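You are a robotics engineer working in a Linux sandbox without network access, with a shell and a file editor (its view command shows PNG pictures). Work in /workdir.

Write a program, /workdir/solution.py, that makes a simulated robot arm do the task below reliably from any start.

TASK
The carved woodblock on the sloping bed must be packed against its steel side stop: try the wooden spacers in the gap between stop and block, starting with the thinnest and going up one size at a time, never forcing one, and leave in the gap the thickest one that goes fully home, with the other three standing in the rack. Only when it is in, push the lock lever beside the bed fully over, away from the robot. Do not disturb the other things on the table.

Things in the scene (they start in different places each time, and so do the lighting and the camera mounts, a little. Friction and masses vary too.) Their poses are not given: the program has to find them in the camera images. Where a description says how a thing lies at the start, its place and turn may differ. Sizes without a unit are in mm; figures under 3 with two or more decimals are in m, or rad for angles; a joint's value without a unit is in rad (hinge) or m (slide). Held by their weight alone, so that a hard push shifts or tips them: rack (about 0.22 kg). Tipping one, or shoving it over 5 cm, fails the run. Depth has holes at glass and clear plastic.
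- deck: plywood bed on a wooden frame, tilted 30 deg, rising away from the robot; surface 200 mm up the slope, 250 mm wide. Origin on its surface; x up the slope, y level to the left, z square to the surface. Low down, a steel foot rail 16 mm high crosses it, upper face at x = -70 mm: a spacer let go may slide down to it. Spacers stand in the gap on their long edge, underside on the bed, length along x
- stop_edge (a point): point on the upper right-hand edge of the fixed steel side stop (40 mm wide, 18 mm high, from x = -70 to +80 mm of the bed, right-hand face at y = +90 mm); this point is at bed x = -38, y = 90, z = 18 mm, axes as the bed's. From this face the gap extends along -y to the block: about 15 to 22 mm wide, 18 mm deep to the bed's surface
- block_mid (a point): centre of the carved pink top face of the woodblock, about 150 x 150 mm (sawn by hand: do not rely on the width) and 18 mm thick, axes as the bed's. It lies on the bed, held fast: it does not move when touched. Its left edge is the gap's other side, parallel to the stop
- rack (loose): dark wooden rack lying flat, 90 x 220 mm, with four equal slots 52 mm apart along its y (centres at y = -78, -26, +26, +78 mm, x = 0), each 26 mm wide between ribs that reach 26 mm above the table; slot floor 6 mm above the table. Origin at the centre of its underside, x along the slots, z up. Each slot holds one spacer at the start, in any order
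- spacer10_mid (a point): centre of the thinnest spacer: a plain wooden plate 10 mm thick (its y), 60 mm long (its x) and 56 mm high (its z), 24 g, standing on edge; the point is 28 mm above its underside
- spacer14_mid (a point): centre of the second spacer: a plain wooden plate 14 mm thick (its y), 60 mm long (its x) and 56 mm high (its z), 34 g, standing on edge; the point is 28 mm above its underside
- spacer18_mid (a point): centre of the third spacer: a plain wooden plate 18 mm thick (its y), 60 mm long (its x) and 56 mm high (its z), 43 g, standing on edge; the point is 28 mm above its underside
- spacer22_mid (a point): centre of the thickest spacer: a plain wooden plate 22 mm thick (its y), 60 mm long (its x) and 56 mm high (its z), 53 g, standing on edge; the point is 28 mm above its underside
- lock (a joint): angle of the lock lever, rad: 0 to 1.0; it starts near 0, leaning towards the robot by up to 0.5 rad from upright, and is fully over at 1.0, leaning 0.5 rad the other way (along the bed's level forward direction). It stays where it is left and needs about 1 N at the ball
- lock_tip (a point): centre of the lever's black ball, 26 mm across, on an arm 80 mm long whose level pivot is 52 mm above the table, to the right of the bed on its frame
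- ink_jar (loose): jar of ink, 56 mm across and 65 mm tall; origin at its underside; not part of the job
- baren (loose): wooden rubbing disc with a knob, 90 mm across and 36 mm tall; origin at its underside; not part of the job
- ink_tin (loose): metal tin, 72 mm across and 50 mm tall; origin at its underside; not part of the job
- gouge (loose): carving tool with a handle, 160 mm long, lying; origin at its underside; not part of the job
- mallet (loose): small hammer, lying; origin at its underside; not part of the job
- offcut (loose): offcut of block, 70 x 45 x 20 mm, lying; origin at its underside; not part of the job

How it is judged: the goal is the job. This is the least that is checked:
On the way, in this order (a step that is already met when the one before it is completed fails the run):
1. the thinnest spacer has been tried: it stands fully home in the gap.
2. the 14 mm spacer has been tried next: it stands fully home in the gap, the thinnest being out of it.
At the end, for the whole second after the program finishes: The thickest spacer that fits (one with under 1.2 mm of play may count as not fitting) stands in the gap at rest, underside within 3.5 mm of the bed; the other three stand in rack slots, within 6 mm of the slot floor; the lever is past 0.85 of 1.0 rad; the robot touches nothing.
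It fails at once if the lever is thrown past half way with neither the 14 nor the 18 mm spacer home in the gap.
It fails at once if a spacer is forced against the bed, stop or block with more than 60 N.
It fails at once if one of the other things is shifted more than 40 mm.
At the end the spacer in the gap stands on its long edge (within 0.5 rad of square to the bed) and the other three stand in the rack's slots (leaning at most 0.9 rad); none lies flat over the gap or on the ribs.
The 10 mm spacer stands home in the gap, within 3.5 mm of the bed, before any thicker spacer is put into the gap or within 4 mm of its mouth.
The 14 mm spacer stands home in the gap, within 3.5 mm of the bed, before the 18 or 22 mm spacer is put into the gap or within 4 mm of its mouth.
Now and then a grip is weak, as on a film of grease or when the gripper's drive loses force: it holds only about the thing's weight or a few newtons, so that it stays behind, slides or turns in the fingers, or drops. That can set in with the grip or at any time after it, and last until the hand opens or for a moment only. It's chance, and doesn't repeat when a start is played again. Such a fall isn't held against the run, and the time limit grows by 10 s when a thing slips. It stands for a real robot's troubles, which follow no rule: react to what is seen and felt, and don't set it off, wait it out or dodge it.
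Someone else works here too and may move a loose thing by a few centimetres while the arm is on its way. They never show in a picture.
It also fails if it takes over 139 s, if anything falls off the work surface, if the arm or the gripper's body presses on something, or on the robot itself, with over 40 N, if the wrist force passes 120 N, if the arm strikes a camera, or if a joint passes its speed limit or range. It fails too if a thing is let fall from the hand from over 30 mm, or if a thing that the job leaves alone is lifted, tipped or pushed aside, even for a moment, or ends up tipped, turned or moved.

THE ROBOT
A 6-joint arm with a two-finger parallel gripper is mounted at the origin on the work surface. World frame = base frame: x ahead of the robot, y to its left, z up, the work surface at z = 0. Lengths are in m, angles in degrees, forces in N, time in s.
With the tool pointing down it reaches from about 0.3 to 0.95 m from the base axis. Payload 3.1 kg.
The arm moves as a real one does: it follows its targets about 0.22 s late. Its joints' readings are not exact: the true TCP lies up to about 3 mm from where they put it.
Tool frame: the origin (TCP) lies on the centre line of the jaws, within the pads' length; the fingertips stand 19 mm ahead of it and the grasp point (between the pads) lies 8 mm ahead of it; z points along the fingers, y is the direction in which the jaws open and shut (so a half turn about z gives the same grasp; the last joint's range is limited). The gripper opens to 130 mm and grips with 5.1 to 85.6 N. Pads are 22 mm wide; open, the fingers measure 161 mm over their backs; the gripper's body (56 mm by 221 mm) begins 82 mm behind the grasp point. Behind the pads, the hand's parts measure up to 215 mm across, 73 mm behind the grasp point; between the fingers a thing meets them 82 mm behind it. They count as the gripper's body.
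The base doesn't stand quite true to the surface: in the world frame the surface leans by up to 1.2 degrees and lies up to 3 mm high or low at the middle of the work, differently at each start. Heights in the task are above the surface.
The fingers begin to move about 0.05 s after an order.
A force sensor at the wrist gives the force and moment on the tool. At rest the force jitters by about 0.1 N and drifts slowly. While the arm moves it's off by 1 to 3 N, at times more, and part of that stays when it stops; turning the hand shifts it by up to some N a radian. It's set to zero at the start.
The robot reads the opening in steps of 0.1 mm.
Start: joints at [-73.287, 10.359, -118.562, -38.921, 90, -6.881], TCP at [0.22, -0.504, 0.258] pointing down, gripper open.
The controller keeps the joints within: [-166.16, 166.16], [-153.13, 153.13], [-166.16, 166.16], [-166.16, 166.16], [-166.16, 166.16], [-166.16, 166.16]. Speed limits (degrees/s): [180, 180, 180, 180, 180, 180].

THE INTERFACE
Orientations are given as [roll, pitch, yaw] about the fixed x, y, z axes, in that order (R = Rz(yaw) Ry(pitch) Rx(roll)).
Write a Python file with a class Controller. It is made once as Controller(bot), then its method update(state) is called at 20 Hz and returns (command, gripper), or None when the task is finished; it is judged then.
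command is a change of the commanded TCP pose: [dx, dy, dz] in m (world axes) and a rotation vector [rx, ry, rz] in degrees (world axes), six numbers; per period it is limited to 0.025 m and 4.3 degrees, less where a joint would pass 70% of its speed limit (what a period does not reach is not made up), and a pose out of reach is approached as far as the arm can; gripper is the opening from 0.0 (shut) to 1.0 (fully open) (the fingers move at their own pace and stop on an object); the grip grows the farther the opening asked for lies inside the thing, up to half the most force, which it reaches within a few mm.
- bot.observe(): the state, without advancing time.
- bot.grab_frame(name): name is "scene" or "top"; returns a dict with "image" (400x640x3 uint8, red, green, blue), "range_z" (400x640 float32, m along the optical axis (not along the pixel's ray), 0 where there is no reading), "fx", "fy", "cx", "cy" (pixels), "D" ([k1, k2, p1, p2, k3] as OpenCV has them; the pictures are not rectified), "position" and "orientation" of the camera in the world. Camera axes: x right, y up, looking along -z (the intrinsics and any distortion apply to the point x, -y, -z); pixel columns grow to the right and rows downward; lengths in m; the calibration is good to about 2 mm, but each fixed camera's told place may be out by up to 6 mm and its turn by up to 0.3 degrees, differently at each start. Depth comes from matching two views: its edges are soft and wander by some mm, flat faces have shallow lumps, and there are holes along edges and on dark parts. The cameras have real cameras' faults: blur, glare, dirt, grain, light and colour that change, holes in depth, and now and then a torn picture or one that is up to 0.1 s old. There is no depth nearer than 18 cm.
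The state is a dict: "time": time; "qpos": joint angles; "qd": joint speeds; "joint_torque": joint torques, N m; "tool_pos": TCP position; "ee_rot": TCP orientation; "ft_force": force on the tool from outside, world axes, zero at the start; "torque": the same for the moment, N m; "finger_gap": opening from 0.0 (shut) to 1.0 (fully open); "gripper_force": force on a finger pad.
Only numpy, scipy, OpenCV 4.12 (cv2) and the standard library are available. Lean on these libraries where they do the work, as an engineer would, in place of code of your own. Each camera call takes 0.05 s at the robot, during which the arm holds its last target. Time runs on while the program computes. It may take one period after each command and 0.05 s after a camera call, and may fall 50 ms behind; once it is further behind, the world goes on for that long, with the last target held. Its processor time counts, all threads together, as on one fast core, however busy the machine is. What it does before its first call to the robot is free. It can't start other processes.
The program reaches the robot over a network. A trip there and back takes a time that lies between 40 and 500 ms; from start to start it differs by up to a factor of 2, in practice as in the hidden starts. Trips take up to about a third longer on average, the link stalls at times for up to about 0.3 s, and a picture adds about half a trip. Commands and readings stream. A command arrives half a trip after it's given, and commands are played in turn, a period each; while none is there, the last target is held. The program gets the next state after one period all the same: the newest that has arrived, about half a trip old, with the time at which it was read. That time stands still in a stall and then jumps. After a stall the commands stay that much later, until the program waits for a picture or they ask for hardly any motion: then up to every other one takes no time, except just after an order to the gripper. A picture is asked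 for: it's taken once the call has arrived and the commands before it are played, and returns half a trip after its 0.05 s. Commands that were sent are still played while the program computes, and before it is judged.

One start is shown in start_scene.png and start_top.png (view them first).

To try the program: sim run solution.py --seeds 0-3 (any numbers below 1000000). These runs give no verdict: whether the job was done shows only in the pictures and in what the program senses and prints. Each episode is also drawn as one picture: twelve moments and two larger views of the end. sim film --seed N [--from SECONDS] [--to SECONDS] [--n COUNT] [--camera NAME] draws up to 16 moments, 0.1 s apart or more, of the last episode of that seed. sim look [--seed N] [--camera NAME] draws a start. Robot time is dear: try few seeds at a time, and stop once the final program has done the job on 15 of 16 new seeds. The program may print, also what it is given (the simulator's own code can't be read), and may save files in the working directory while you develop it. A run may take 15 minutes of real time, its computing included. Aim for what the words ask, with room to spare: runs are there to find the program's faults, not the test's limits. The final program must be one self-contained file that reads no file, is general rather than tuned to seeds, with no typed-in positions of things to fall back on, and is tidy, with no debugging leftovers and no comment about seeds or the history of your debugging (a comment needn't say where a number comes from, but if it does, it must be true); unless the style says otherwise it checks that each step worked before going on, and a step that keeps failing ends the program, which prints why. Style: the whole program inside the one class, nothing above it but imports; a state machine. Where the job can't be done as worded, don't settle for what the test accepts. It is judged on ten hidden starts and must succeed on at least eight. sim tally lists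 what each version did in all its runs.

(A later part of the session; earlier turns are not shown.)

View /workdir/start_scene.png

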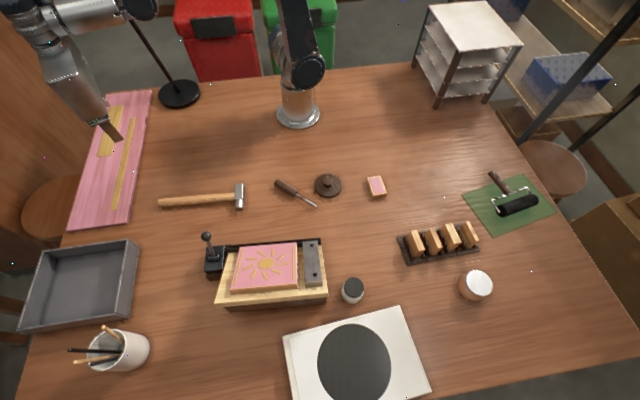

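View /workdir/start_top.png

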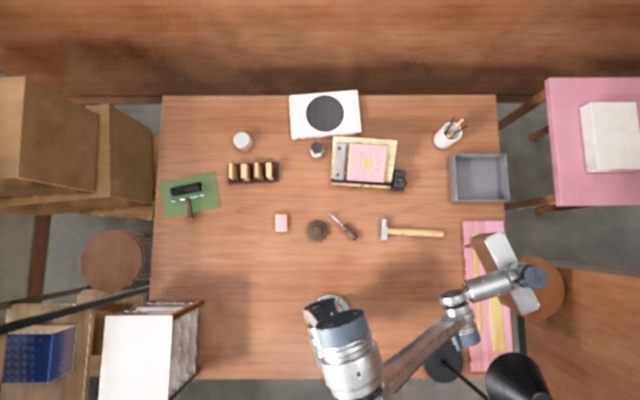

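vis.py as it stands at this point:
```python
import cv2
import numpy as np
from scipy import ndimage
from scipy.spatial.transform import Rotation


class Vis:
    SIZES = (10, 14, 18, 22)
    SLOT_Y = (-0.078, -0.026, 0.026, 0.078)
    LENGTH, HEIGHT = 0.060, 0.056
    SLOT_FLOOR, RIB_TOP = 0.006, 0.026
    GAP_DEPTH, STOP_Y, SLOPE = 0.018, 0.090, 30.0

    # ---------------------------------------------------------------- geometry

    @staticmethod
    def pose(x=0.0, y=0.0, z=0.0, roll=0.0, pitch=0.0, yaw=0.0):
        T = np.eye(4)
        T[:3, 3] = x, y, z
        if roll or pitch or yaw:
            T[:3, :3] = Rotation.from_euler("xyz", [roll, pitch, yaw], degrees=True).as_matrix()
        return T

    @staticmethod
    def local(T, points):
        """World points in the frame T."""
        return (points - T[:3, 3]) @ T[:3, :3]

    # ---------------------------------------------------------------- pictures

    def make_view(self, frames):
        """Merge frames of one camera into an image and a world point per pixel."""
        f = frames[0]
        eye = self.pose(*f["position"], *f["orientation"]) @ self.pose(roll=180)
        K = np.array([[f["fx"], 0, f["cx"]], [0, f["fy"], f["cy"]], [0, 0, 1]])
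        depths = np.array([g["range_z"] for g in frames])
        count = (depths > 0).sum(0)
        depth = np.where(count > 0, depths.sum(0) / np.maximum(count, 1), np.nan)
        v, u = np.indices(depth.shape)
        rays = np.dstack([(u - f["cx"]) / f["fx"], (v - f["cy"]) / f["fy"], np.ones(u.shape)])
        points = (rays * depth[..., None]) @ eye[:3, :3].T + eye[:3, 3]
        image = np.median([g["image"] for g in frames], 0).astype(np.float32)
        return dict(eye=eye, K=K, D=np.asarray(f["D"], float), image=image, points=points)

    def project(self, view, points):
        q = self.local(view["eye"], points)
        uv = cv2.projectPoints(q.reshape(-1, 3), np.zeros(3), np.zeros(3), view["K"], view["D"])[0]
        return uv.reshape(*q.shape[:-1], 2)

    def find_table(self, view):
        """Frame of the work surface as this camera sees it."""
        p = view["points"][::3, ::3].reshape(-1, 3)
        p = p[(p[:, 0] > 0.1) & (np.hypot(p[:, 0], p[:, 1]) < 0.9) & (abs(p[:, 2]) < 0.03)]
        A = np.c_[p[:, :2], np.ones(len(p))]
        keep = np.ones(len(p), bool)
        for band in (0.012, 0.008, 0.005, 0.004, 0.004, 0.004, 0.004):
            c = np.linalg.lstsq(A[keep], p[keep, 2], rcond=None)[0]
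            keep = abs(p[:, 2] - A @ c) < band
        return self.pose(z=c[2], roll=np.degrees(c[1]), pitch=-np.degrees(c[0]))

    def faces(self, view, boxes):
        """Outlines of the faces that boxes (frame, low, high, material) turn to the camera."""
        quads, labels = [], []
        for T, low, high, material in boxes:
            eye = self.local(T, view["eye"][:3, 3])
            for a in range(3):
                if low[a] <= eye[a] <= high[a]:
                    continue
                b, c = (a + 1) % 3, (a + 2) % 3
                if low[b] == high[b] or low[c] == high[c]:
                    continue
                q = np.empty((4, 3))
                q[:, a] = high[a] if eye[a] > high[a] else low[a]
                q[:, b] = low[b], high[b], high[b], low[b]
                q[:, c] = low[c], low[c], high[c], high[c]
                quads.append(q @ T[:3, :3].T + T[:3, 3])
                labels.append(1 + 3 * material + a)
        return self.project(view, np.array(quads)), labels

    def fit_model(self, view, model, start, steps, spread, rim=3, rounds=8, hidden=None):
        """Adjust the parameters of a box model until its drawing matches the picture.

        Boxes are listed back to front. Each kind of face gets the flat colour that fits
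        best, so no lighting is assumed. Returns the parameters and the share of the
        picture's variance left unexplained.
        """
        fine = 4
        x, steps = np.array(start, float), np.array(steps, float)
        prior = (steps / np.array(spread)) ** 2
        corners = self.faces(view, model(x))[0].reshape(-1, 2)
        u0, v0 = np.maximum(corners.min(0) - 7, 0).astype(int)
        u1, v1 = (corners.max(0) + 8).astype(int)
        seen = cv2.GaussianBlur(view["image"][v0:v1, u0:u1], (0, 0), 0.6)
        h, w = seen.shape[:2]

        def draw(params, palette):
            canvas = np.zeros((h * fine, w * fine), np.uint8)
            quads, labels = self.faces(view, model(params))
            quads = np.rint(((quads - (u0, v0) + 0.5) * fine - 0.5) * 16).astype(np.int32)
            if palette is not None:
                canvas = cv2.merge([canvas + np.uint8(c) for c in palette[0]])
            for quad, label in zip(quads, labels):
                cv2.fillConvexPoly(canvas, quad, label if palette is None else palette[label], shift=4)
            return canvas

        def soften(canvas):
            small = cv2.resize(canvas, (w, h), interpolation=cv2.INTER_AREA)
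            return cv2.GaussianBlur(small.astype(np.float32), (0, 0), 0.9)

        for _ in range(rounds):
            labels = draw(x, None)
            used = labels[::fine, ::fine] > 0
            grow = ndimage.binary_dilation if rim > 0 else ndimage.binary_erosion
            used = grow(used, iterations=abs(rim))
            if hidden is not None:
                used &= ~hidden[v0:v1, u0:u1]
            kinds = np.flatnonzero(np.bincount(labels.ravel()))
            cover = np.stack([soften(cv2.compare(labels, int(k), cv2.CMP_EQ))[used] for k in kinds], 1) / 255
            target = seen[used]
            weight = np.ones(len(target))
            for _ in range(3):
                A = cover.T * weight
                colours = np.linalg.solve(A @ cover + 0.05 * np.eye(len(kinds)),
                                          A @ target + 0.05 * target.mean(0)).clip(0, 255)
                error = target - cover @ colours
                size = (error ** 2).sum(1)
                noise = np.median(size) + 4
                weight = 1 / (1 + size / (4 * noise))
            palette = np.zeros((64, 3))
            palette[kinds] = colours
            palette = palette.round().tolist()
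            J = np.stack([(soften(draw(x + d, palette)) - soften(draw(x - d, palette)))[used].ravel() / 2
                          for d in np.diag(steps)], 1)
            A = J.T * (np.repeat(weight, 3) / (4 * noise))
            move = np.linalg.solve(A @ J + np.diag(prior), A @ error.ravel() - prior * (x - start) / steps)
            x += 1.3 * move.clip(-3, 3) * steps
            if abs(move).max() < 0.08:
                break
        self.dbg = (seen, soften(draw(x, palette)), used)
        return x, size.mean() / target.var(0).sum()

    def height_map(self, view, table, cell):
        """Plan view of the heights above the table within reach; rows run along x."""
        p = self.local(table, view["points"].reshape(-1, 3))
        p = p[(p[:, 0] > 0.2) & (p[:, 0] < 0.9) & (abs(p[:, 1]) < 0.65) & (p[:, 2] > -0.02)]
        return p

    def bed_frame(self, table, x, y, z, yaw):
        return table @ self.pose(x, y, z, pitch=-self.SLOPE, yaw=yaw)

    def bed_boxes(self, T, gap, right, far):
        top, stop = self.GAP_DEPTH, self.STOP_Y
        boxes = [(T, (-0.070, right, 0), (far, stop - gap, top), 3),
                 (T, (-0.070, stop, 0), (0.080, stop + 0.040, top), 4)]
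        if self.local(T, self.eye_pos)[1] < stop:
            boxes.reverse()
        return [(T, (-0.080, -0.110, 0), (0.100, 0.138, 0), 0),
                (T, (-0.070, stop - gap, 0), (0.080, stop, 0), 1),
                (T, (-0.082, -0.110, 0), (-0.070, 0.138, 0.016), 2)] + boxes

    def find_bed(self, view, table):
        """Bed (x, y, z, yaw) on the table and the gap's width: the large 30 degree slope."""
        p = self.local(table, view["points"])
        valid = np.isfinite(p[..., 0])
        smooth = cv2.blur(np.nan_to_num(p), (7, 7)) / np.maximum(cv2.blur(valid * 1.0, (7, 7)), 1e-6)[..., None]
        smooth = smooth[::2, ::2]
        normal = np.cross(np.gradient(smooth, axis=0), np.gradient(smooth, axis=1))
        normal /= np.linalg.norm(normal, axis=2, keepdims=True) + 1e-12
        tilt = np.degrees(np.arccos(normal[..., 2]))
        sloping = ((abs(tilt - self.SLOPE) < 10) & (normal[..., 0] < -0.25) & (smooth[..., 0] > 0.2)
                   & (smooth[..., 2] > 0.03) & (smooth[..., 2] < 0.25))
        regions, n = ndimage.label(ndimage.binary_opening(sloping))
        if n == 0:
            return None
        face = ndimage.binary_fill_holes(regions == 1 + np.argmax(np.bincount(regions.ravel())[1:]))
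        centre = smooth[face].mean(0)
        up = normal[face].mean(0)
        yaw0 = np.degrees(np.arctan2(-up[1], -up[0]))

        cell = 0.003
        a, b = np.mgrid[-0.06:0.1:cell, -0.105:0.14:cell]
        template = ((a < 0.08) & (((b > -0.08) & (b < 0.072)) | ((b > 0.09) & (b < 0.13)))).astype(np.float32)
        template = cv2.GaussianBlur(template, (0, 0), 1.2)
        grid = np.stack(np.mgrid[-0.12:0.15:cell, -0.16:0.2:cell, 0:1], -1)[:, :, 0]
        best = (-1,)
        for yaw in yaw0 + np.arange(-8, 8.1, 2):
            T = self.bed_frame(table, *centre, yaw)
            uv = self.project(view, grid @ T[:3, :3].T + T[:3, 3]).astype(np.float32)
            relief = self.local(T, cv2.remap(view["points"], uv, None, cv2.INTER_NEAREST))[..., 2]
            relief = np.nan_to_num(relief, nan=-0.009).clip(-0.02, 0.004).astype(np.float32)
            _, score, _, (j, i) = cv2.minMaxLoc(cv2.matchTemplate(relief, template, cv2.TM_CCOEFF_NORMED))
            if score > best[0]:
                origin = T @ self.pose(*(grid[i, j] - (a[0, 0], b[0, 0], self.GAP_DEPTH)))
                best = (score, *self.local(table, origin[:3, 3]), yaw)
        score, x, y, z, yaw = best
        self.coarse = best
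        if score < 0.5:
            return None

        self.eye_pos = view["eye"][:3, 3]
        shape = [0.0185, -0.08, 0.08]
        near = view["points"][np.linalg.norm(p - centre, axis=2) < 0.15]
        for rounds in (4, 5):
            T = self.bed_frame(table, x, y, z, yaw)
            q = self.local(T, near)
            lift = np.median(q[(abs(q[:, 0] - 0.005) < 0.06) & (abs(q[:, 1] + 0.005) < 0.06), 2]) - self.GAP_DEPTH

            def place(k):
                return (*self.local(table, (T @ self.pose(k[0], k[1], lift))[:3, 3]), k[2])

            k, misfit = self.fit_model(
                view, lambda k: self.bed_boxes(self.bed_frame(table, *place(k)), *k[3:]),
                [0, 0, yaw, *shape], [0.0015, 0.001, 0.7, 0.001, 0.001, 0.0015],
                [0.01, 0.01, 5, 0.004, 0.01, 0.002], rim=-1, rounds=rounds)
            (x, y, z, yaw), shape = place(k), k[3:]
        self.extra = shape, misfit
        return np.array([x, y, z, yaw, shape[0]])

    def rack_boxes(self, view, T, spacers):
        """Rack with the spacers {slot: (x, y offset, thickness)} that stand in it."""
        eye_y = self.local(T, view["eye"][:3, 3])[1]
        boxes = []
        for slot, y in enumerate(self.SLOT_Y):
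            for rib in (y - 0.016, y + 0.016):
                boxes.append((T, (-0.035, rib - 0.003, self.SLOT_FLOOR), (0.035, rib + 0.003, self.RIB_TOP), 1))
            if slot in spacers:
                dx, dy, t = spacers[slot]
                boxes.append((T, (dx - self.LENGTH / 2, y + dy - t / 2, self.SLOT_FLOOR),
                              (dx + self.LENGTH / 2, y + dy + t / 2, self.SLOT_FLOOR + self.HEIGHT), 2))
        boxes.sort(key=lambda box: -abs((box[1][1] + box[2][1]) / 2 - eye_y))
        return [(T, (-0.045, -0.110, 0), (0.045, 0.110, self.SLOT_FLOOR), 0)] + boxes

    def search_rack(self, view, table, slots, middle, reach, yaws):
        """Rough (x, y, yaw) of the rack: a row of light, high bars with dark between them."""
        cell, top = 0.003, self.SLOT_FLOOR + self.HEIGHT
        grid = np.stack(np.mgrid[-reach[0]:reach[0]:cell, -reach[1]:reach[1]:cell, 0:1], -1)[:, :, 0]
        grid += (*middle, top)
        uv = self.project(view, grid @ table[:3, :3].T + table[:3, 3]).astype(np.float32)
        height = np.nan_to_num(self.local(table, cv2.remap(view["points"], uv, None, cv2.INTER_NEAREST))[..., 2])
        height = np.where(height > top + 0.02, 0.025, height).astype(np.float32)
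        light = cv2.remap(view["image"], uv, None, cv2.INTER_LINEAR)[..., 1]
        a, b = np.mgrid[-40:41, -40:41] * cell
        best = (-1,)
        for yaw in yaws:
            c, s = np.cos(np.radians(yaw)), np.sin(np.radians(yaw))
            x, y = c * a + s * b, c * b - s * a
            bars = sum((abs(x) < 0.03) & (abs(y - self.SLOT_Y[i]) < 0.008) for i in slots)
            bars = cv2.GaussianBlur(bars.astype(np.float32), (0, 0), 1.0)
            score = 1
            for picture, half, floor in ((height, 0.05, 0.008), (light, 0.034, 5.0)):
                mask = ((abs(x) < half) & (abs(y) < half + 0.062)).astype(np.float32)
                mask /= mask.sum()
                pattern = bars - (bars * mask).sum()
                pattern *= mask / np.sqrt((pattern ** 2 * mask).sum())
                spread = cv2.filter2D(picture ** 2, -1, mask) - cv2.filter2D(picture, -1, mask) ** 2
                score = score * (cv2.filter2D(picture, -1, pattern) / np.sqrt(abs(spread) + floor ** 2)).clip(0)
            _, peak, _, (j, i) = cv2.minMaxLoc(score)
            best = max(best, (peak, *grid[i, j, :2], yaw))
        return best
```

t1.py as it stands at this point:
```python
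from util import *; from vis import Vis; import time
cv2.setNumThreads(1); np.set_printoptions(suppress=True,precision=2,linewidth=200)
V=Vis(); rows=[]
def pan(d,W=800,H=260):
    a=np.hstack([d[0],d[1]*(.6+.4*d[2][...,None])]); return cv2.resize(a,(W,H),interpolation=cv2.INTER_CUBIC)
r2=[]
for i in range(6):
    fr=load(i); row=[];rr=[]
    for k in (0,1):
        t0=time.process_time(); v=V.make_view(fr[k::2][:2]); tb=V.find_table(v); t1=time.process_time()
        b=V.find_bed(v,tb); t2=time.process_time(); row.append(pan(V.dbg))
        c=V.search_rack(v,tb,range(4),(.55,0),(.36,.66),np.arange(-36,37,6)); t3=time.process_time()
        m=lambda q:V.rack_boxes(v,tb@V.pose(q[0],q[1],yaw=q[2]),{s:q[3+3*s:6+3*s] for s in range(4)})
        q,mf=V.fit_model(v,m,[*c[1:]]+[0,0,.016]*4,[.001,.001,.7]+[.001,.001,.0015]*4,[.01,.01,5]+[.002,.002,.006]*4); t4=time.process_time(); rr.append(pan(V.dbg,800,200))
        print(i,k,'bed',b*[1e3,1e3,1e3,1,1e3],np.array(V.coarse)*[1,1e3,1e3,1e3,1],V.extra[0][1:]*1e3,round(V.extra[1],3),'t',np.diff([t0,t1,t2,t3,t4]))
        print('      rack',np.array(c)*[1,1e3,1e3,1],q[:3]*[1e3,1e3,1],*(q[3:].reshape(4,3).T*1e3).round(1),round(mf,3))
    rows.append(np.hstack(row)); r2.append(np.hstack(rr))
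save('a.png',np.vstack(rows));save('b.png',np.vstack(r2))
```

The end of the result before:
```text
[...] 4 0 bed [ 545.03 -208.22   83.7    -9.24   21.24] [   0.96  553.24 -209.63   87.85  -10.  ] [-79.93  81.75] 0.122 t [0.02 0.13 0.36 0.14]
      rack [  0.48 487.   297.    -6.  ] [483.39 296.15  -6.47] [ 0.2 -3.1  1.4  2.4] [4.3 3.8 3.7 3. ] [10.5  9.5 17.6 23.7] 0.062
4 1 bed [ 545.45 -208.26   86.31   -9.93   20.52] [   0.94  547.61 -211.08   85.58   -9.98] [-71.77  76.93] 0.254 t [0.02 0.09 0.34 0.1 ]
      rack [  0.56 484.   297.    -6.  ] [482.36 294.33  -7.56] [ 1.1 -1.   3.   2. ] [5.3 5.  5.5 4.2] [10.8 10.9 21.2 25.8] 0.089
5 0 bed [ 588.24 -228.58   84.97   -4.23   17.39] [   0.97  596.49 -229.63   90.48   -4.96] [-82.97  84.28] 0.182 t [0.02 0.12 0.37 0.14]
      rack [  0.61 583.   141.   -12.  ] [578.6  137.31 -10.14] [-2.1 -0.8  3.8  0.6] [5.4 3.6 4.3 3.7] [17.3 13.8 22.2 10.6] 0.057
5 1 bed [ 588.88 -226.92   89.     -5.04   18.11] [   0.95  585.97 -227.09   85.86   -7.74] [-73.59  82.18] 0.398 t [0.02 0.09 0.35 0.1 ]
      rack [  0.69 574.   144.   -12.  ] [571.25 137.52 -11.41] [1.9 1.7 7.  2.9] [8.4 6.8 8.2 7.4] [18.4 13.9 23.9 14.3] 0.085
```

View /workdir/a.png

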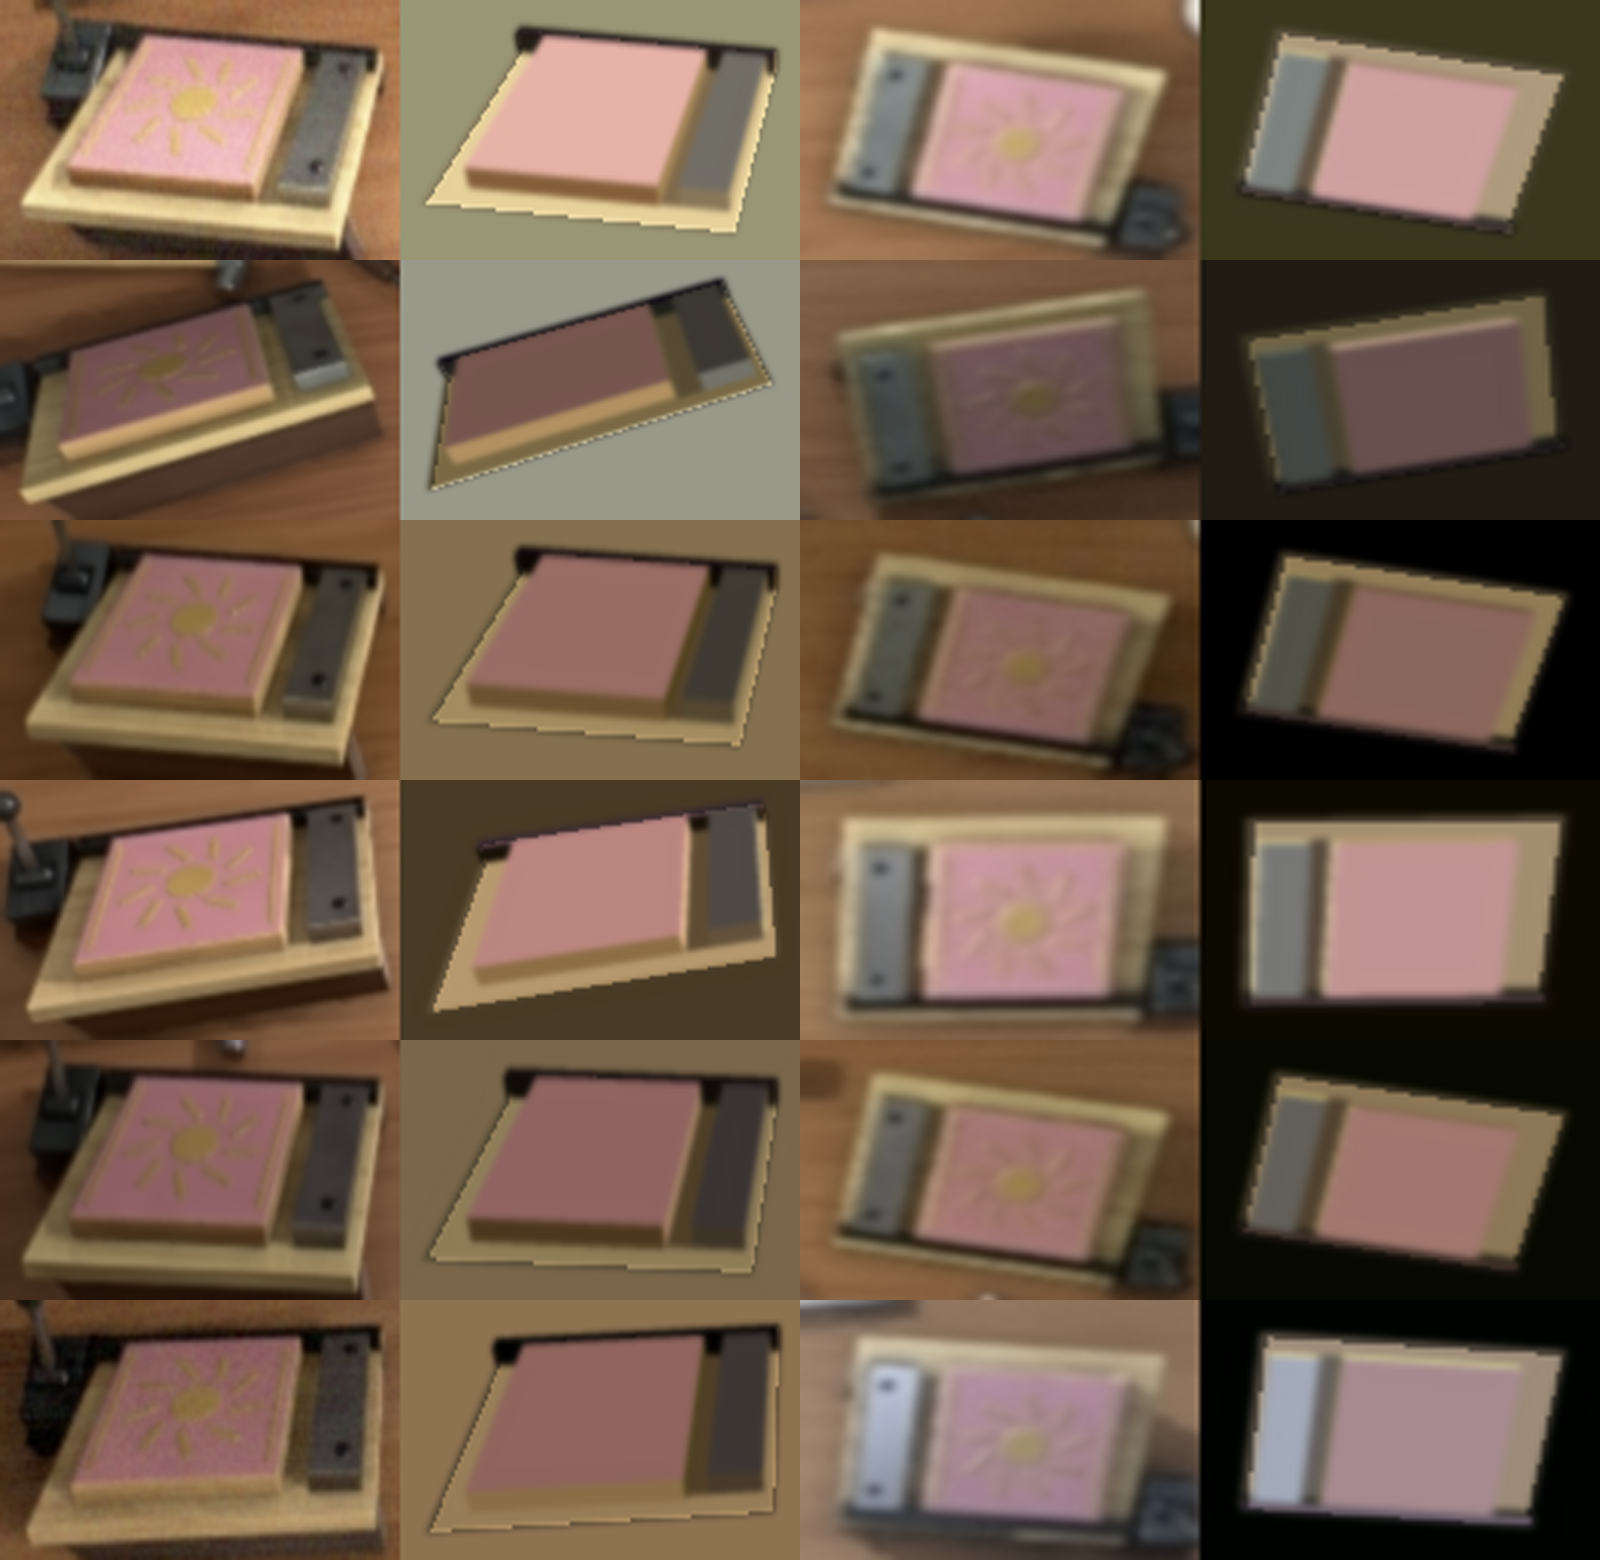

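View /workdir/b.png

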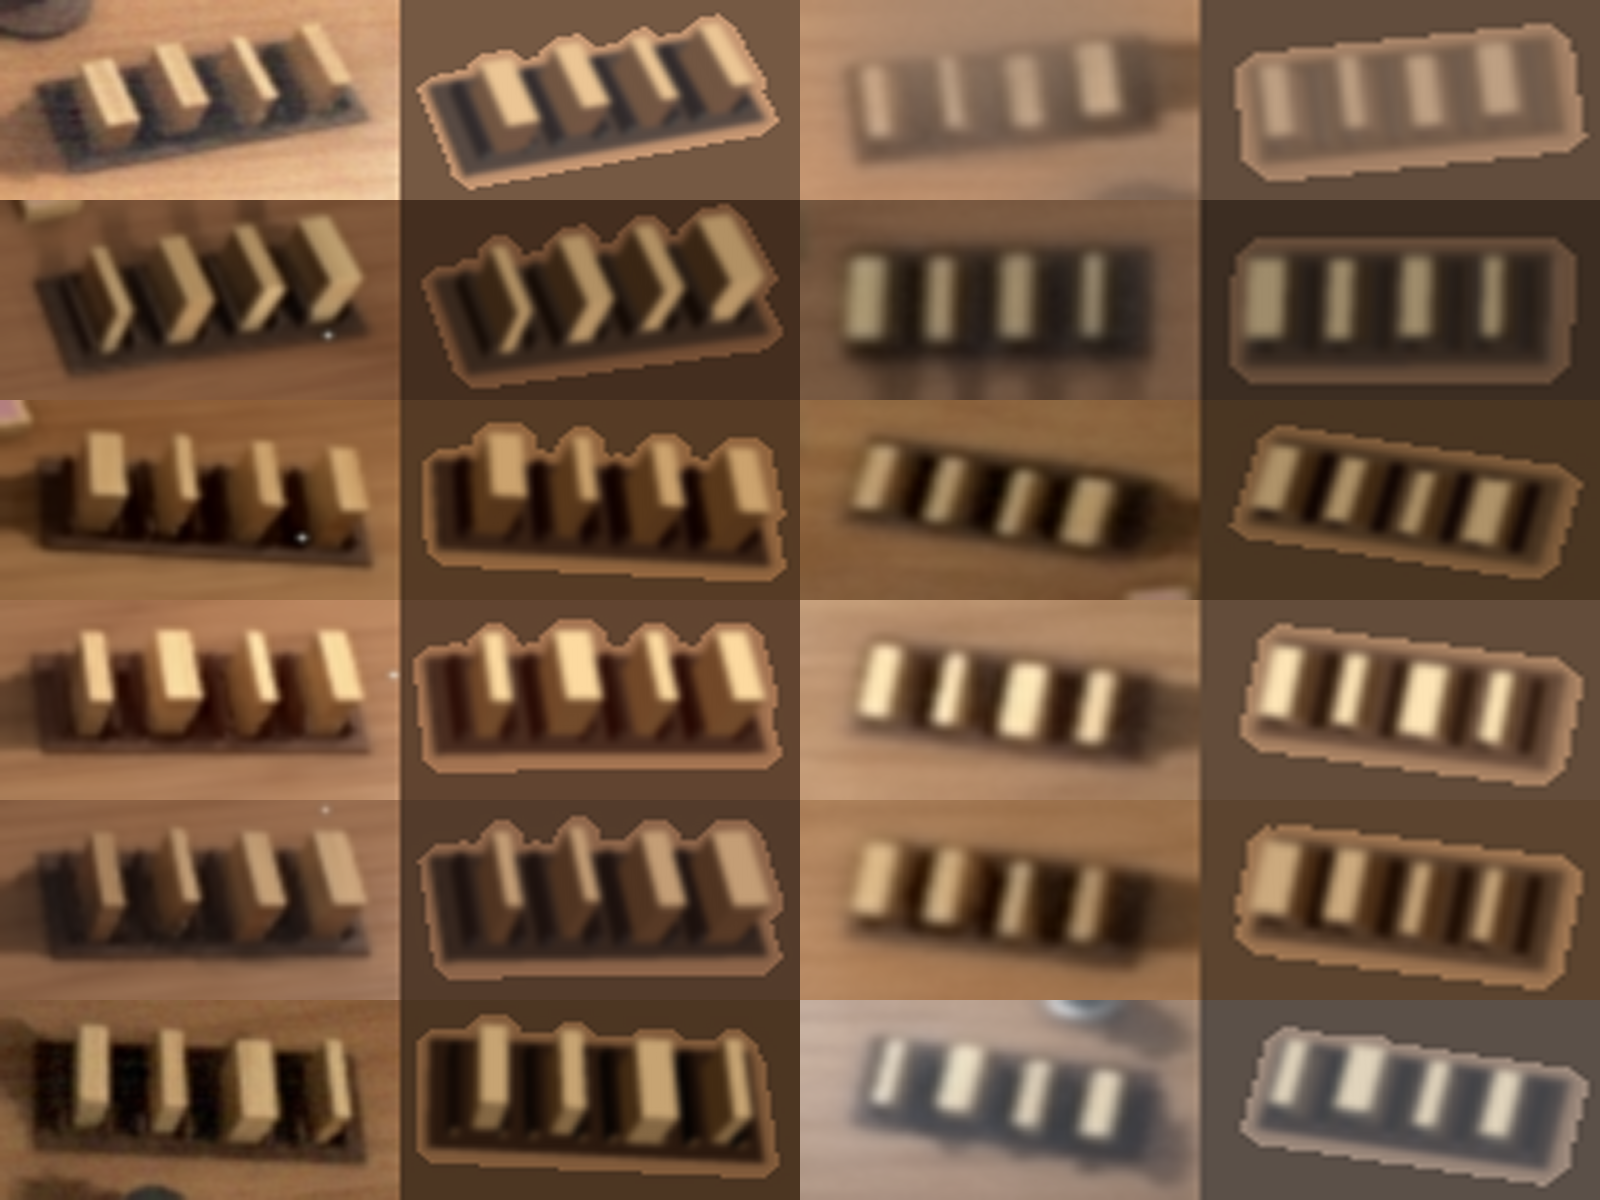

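```bash
cd /workdir; python3 - <<'E'
s=open('vis.py').read()
s=s.replace('''        def soften(canvas):
            small = cv2.resize(canvas, (w, h), interpolation=cv2.INTER_AREA)
            return cv2.GaussianBlur(small.astype(np.float32), (0, 0), 0.9)

''','''        def soften(canvas, more=0.0):
            small = cv2.resize(canvas, (w, h), interpolation=cv2.INTER_AREA)
            return cv2.GaussianBlur(small.astype(np.float32), (0, 0), blur + more)

        blur = 1.0
''')
s=s.replace("np.zeros((64, 3))","np.zeros((256, 3))")
s=s.replace('''            J = np.stack([(soften(draw(x + d, palette)) - soften(draw(x - d, palette)))[used].ravel() / 2
                          for d in np.diag(steps)], 1)
            A = J.T * (np.repeat(weight, 3) / (4 * noise))
            move = np.linalg.solve(A @ J + np.diag(prior), A @ error.ravel() - prior * (x - start) / steps)
            x += 1.3 * move.clip(-3, 3) * steps
''','''            drawing = draw(x, palette)
            slopes = [soften(draw(x + d, palette)) - soften(draw(x - d, palette)) for d in np.diag(steps)]
            slopes.append(soften(drawing, 0.1) - soften(drawing, -0.1))
            J = np.stack([s[used].ravel() / 2 for s in slopes], 1)
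            shade = np.zeros((h, w, 4), np.float32)
            shade[used] = np.c_[error, np.ones(len(error))] * weight[:, None]
            shade = cv2.GaussianBlur(shade, (0, 0), 3)[used]
            error -= shade[:, :3] / shade[:, 3:]
            A = J.T * (np.repeat(weight, 3) / (4 * noise))
            move = np.linalg.solve(A @ J + np.diag([*prior, 1]),
                                   A @ error.ravel() - [*(prior * (x - start) / steps), 0])
            x += 1.4 * move[:-1].clip(-3, 3) * steps
            blur = np.clip(blur + 0.1 * move[-1], 0.7, 1.7)
''')
s=s.replace('''        return [(T, (-0.080, -0.110, 0), (0.100, 0.138, 0), 0),
                (T, (-0.070, stop - gap, 0), (0.080, stop, 0), 1),
                (T, (-0.082, -0.110, 0), (-0.070, 0.138, 0.016), 2)] + boxes''','''        x0, x1, y0, y1, th, r0 = more
        return [(T, (-0.110, -0.130, 0), (0.105, 0, 0), 5),
                (T, (-0.110, 0, 0), (0.105, 0.160, 0), 6),
                (T, (0.105, -0.110, -0.012), (0.12, 0.140, -0.012), 9),
                (T, (x0, y0, -th), (x1, y1, 0), 0),
                (T, (-0.070, y0, 0), (0.080, 0, 0), 7),
                (T, (-0.070, stop, 0), (0.080, y1, 0), 8),
                (T, (-0.070, stop - gap, 0), (0.080, stop, 0), 1),
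                (T, (r0, y0, 0), (-0.070, y1, 0.016), 2)] + boxes''').replace("gap, right, far):","gap, right, far, *more):")
s=s.replace("shape = [0.0185, -0.08, 0.08]","shape = [0.0185, -0.08, 0.08, -.095,.105,-.11,.14,.012,-.082]").replace("0.001, 0.001, 0.0015],","0.001, 0.001, 0.0015]+[.0015]*6,").replace("0.01, 0.002], rim=-1","0.01, 0.002]+[.004]*6, rim=-1").replace("in (4, 5)","in (6, 8)")
s=s.replace("self.SLOT_FLOOR + self.HEIGHT), 2))","self.SLOT_FLOOR + self.HEIGHT), 2 + slot))")
s=s.replace('''        return [(T, (-0.045, -0.110, 0), (0.045''','''        ground = [(T, (-0.050, y, 0), (0.050, y + 0.012, 0), 6 + i) for i, y in enumerate((-0.122, 0.110))]
        return ground + [(T, (-0.045, -0.110, 0), (0.045''')
open('vis.py','w').write(s)
E
sed -i 's/\[.002,.002,.006\]\*4)/[.002,.0007,.006]*4,rim=2,rounds=12)/' t1.py
OPENBLAS_NUM_THREADS=1 python3 t1.py
```

View /workdir/a.png

```text
0 0 bed [ 558.34 -265.88   86.31  -11.19   16.02] [   0.96  565.56 -267.2    91.03  -11.54] [ -81.39   78.68  -95.43   99.87 -112.28  141.53    0.61  -89.96] 0.118 t [0.07 0.59 0.51 0.31]
      rack [  0.52 487.   189.     6.  ] [486.72 189.43   7.3 ] [-1.5 -6.2 -1.2 -1.6] [ 2.2  2.2  0.4 -0.2] [22.7 18.9  9.5 11.9] 0.066
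0 1 bed [ 564.31 -264.46   85.48  -11.47   20.07] [   0.94  565.87 -266.16   84.81  -10.66] [ -74.84   82.28  -98.31  101.53 -110.84  138.51   20.67  -84.9 ] 0.057 t [0.03 0.39 0.49 0.28]
      rack [  0.62 490.   192.     6.  ] [492.21 191.81   6.73] [-2.1 -4.   0.7 -0.7] [ 0.   0.4  0.2 -0.3] [24.6 18.8  9.8 14. ] 0.125
1 0 bed [ 516.26 -251.18   91.87   10.43   14.47] [   0.95  514.28 -248.19   93.41   10.49] [ -78.86   80.14  -95.47  101.77 -110.11  139.88    6.15  -74.13] 0.268 t [0.03 0.53 0.49 0.34]
      rack [  0.48 412.   321.    -6.  ] [407.45 323.13  -1.01] [ 0.4 -0.4 -2.2 -2.1] [-1.4 -0.2  0.3  0.3] [10.2 18.8 14.3 22.6] 0.03
1 1 bed [ 498.07 -233.67   87.16   10.57   24.86] [   0.94  502.07 -240.44   86.93    9.96] [ -86.59   75.97  -98.78   96.56 -126.31  135.68   17.97  -88.85] 0.092 t [0.02 0.36 0.47 0.26]
      rack [  0.64 403.   330.     0.  ] [399.84 330.83  -0.7 ] [2.9 2.9 1.1 2.4] [-0.2  0.5  1.2 -0. ] [12.  19.8 15.7 22.8] 0.034
2 0 bed [ 536.92 -259.33   85.35   -9.27   23.75] [   0.96  545.17 -260.53   89.42  -10.63] [ -81.36   81.23  -92.43  102.43 -111.68  142.21    1.09  -84.44] 0.057 t [0.03 0.53 0.5  0.37]
      rack [  0.51 400.   315.   -12.  ] [402.29 315.49 -10.13] [-4.  -3.8 -2.4 -0.8] [1.2 0.7 1.5 0.4] [22.4  9.5 13.6 16.6] 0.058
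2 1 bed [ 545.75 -264.26   85.77   -9.62   21.78] [   0.94  548.38 -263.19   86.19  -10.56] [ -75.75   82.35  -98.99  102.67 -110.62  138.79   19.86  -84.8 ] 0.05 t [0.03 0.39 0.49 0.21]
      rack [  0.64 406.   312.   -12.  ] [406.98 312.16 -10.24] [-0.6 -1.4  0.2  2.1] [1.1 0.3 1.4 1. ] [24.7 15.5 15.7 17.5] 0.082
3 0 bed [ 598.37 -244.5    85.13    2.14   19.31] [   0.96  608.08 -243.1    91.67    1.74] [ -77.17   83.13  -97.72  106.73 -111.15  140.64    4.82  -82.56] 0.065 t [0.03 0.6  0.49 0.35]
      rack [  0.55 457.   240.   -12.  ] [453.07 241.29  -7.21] [-0.8 -3.  -1.3 -2. ] [-0.3  0.8  2.5  1.5] [14.6 22.  10.  17.3] 0.044
3 1 bed [ 598.18 -248.61   85.14    1.71   18.61] [   0.94  600.98 -246.82   84.91    1.07] [ -73.63   85.75  -94.81  103.15 -111.12  139.14   12.86  -83.59] 0.064 t [0.03 0.36 0.48 0.28]
      rack [  0.67 451.   237.    -6.  ] [452.12 235.83  -7.34] [0.9 0.  1.5 1.4] [-0.4  0.1  1.7  1.2] [18.2 25.3 14.3 19.9] 0.058
4 0 bed [ 545.92 -207.88   84.18   -9.35   21.69] [   0.96  553.24 -209.63   87.85  -10.  ] [ -78.11   80.73  -85.99  102.53 -110.26  140.63    3.15  -88.27] 0.054 t [0.03 0.52 0.5  0.33]
      rack [  0.48 487.   297.    -6.  ] [484.55 298.86  -6.7 ] [-0.2 -2.7  0.4  0.3] [1.1 0.9 1.  0.5] [13.1  8.9 17.1 22.6] 0.045
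4 1 bed [ 543.89 -209.41   85.54  -10.19   19.15] [   0.94  547.61 -211.08   85.58   -9.98] [ -74.85   81.99  -99.13  101.65 -110.17  138.9    13.63  -84.91] 0.061 t [0.03 0.38 0.51 0.23]
      rack [  0.56 484.   297.    -6.  ] [483.05 298.24  -7.55] [ 1.1 -0.4  1.9  2. ] [ 0.4  0.2  0.9 -0.3] [17.5 16.3 20.  20.6] 0.08
5 0 bed [ 588.02 -228.85   84.83   -4.6    22.49] [   0.97  596.49 -229.63   90.48   -4.96] [ -78.92   86.85  -95.42  111.5  -109.55  137.92   17.04  -82.85] 0.093 t [0.03 0.57 0.52 0.28]
      rack [  0.61 583.   141.   -12.  ] [581.66 140.06 -10.01] [-5.2 -4.4  0.7 -1.9] [1.8 0.  1.2 0.5] [19.3 15.1 21.6  9.5] 0.064
5 1 bed [ 581.73 -227.81   84.9    -5.4    20.96] [   0.95  585.97 -227.09   85.86   -7.74] [ -75.64   75.69  -89.48  106.88 -112.36  149.76   24.43  -80.26] 0.123 t [0.03 0.38 0.51 0.29]
      rack [  0.69 574.   144.   -12.  ] [574.46 145.1  -10.99] [-2.7 -0.7  4.7  2.7] [-0.3 -1.5  0.6  0.3] [21.4 16.5 19.9 13.4] 0.067
```

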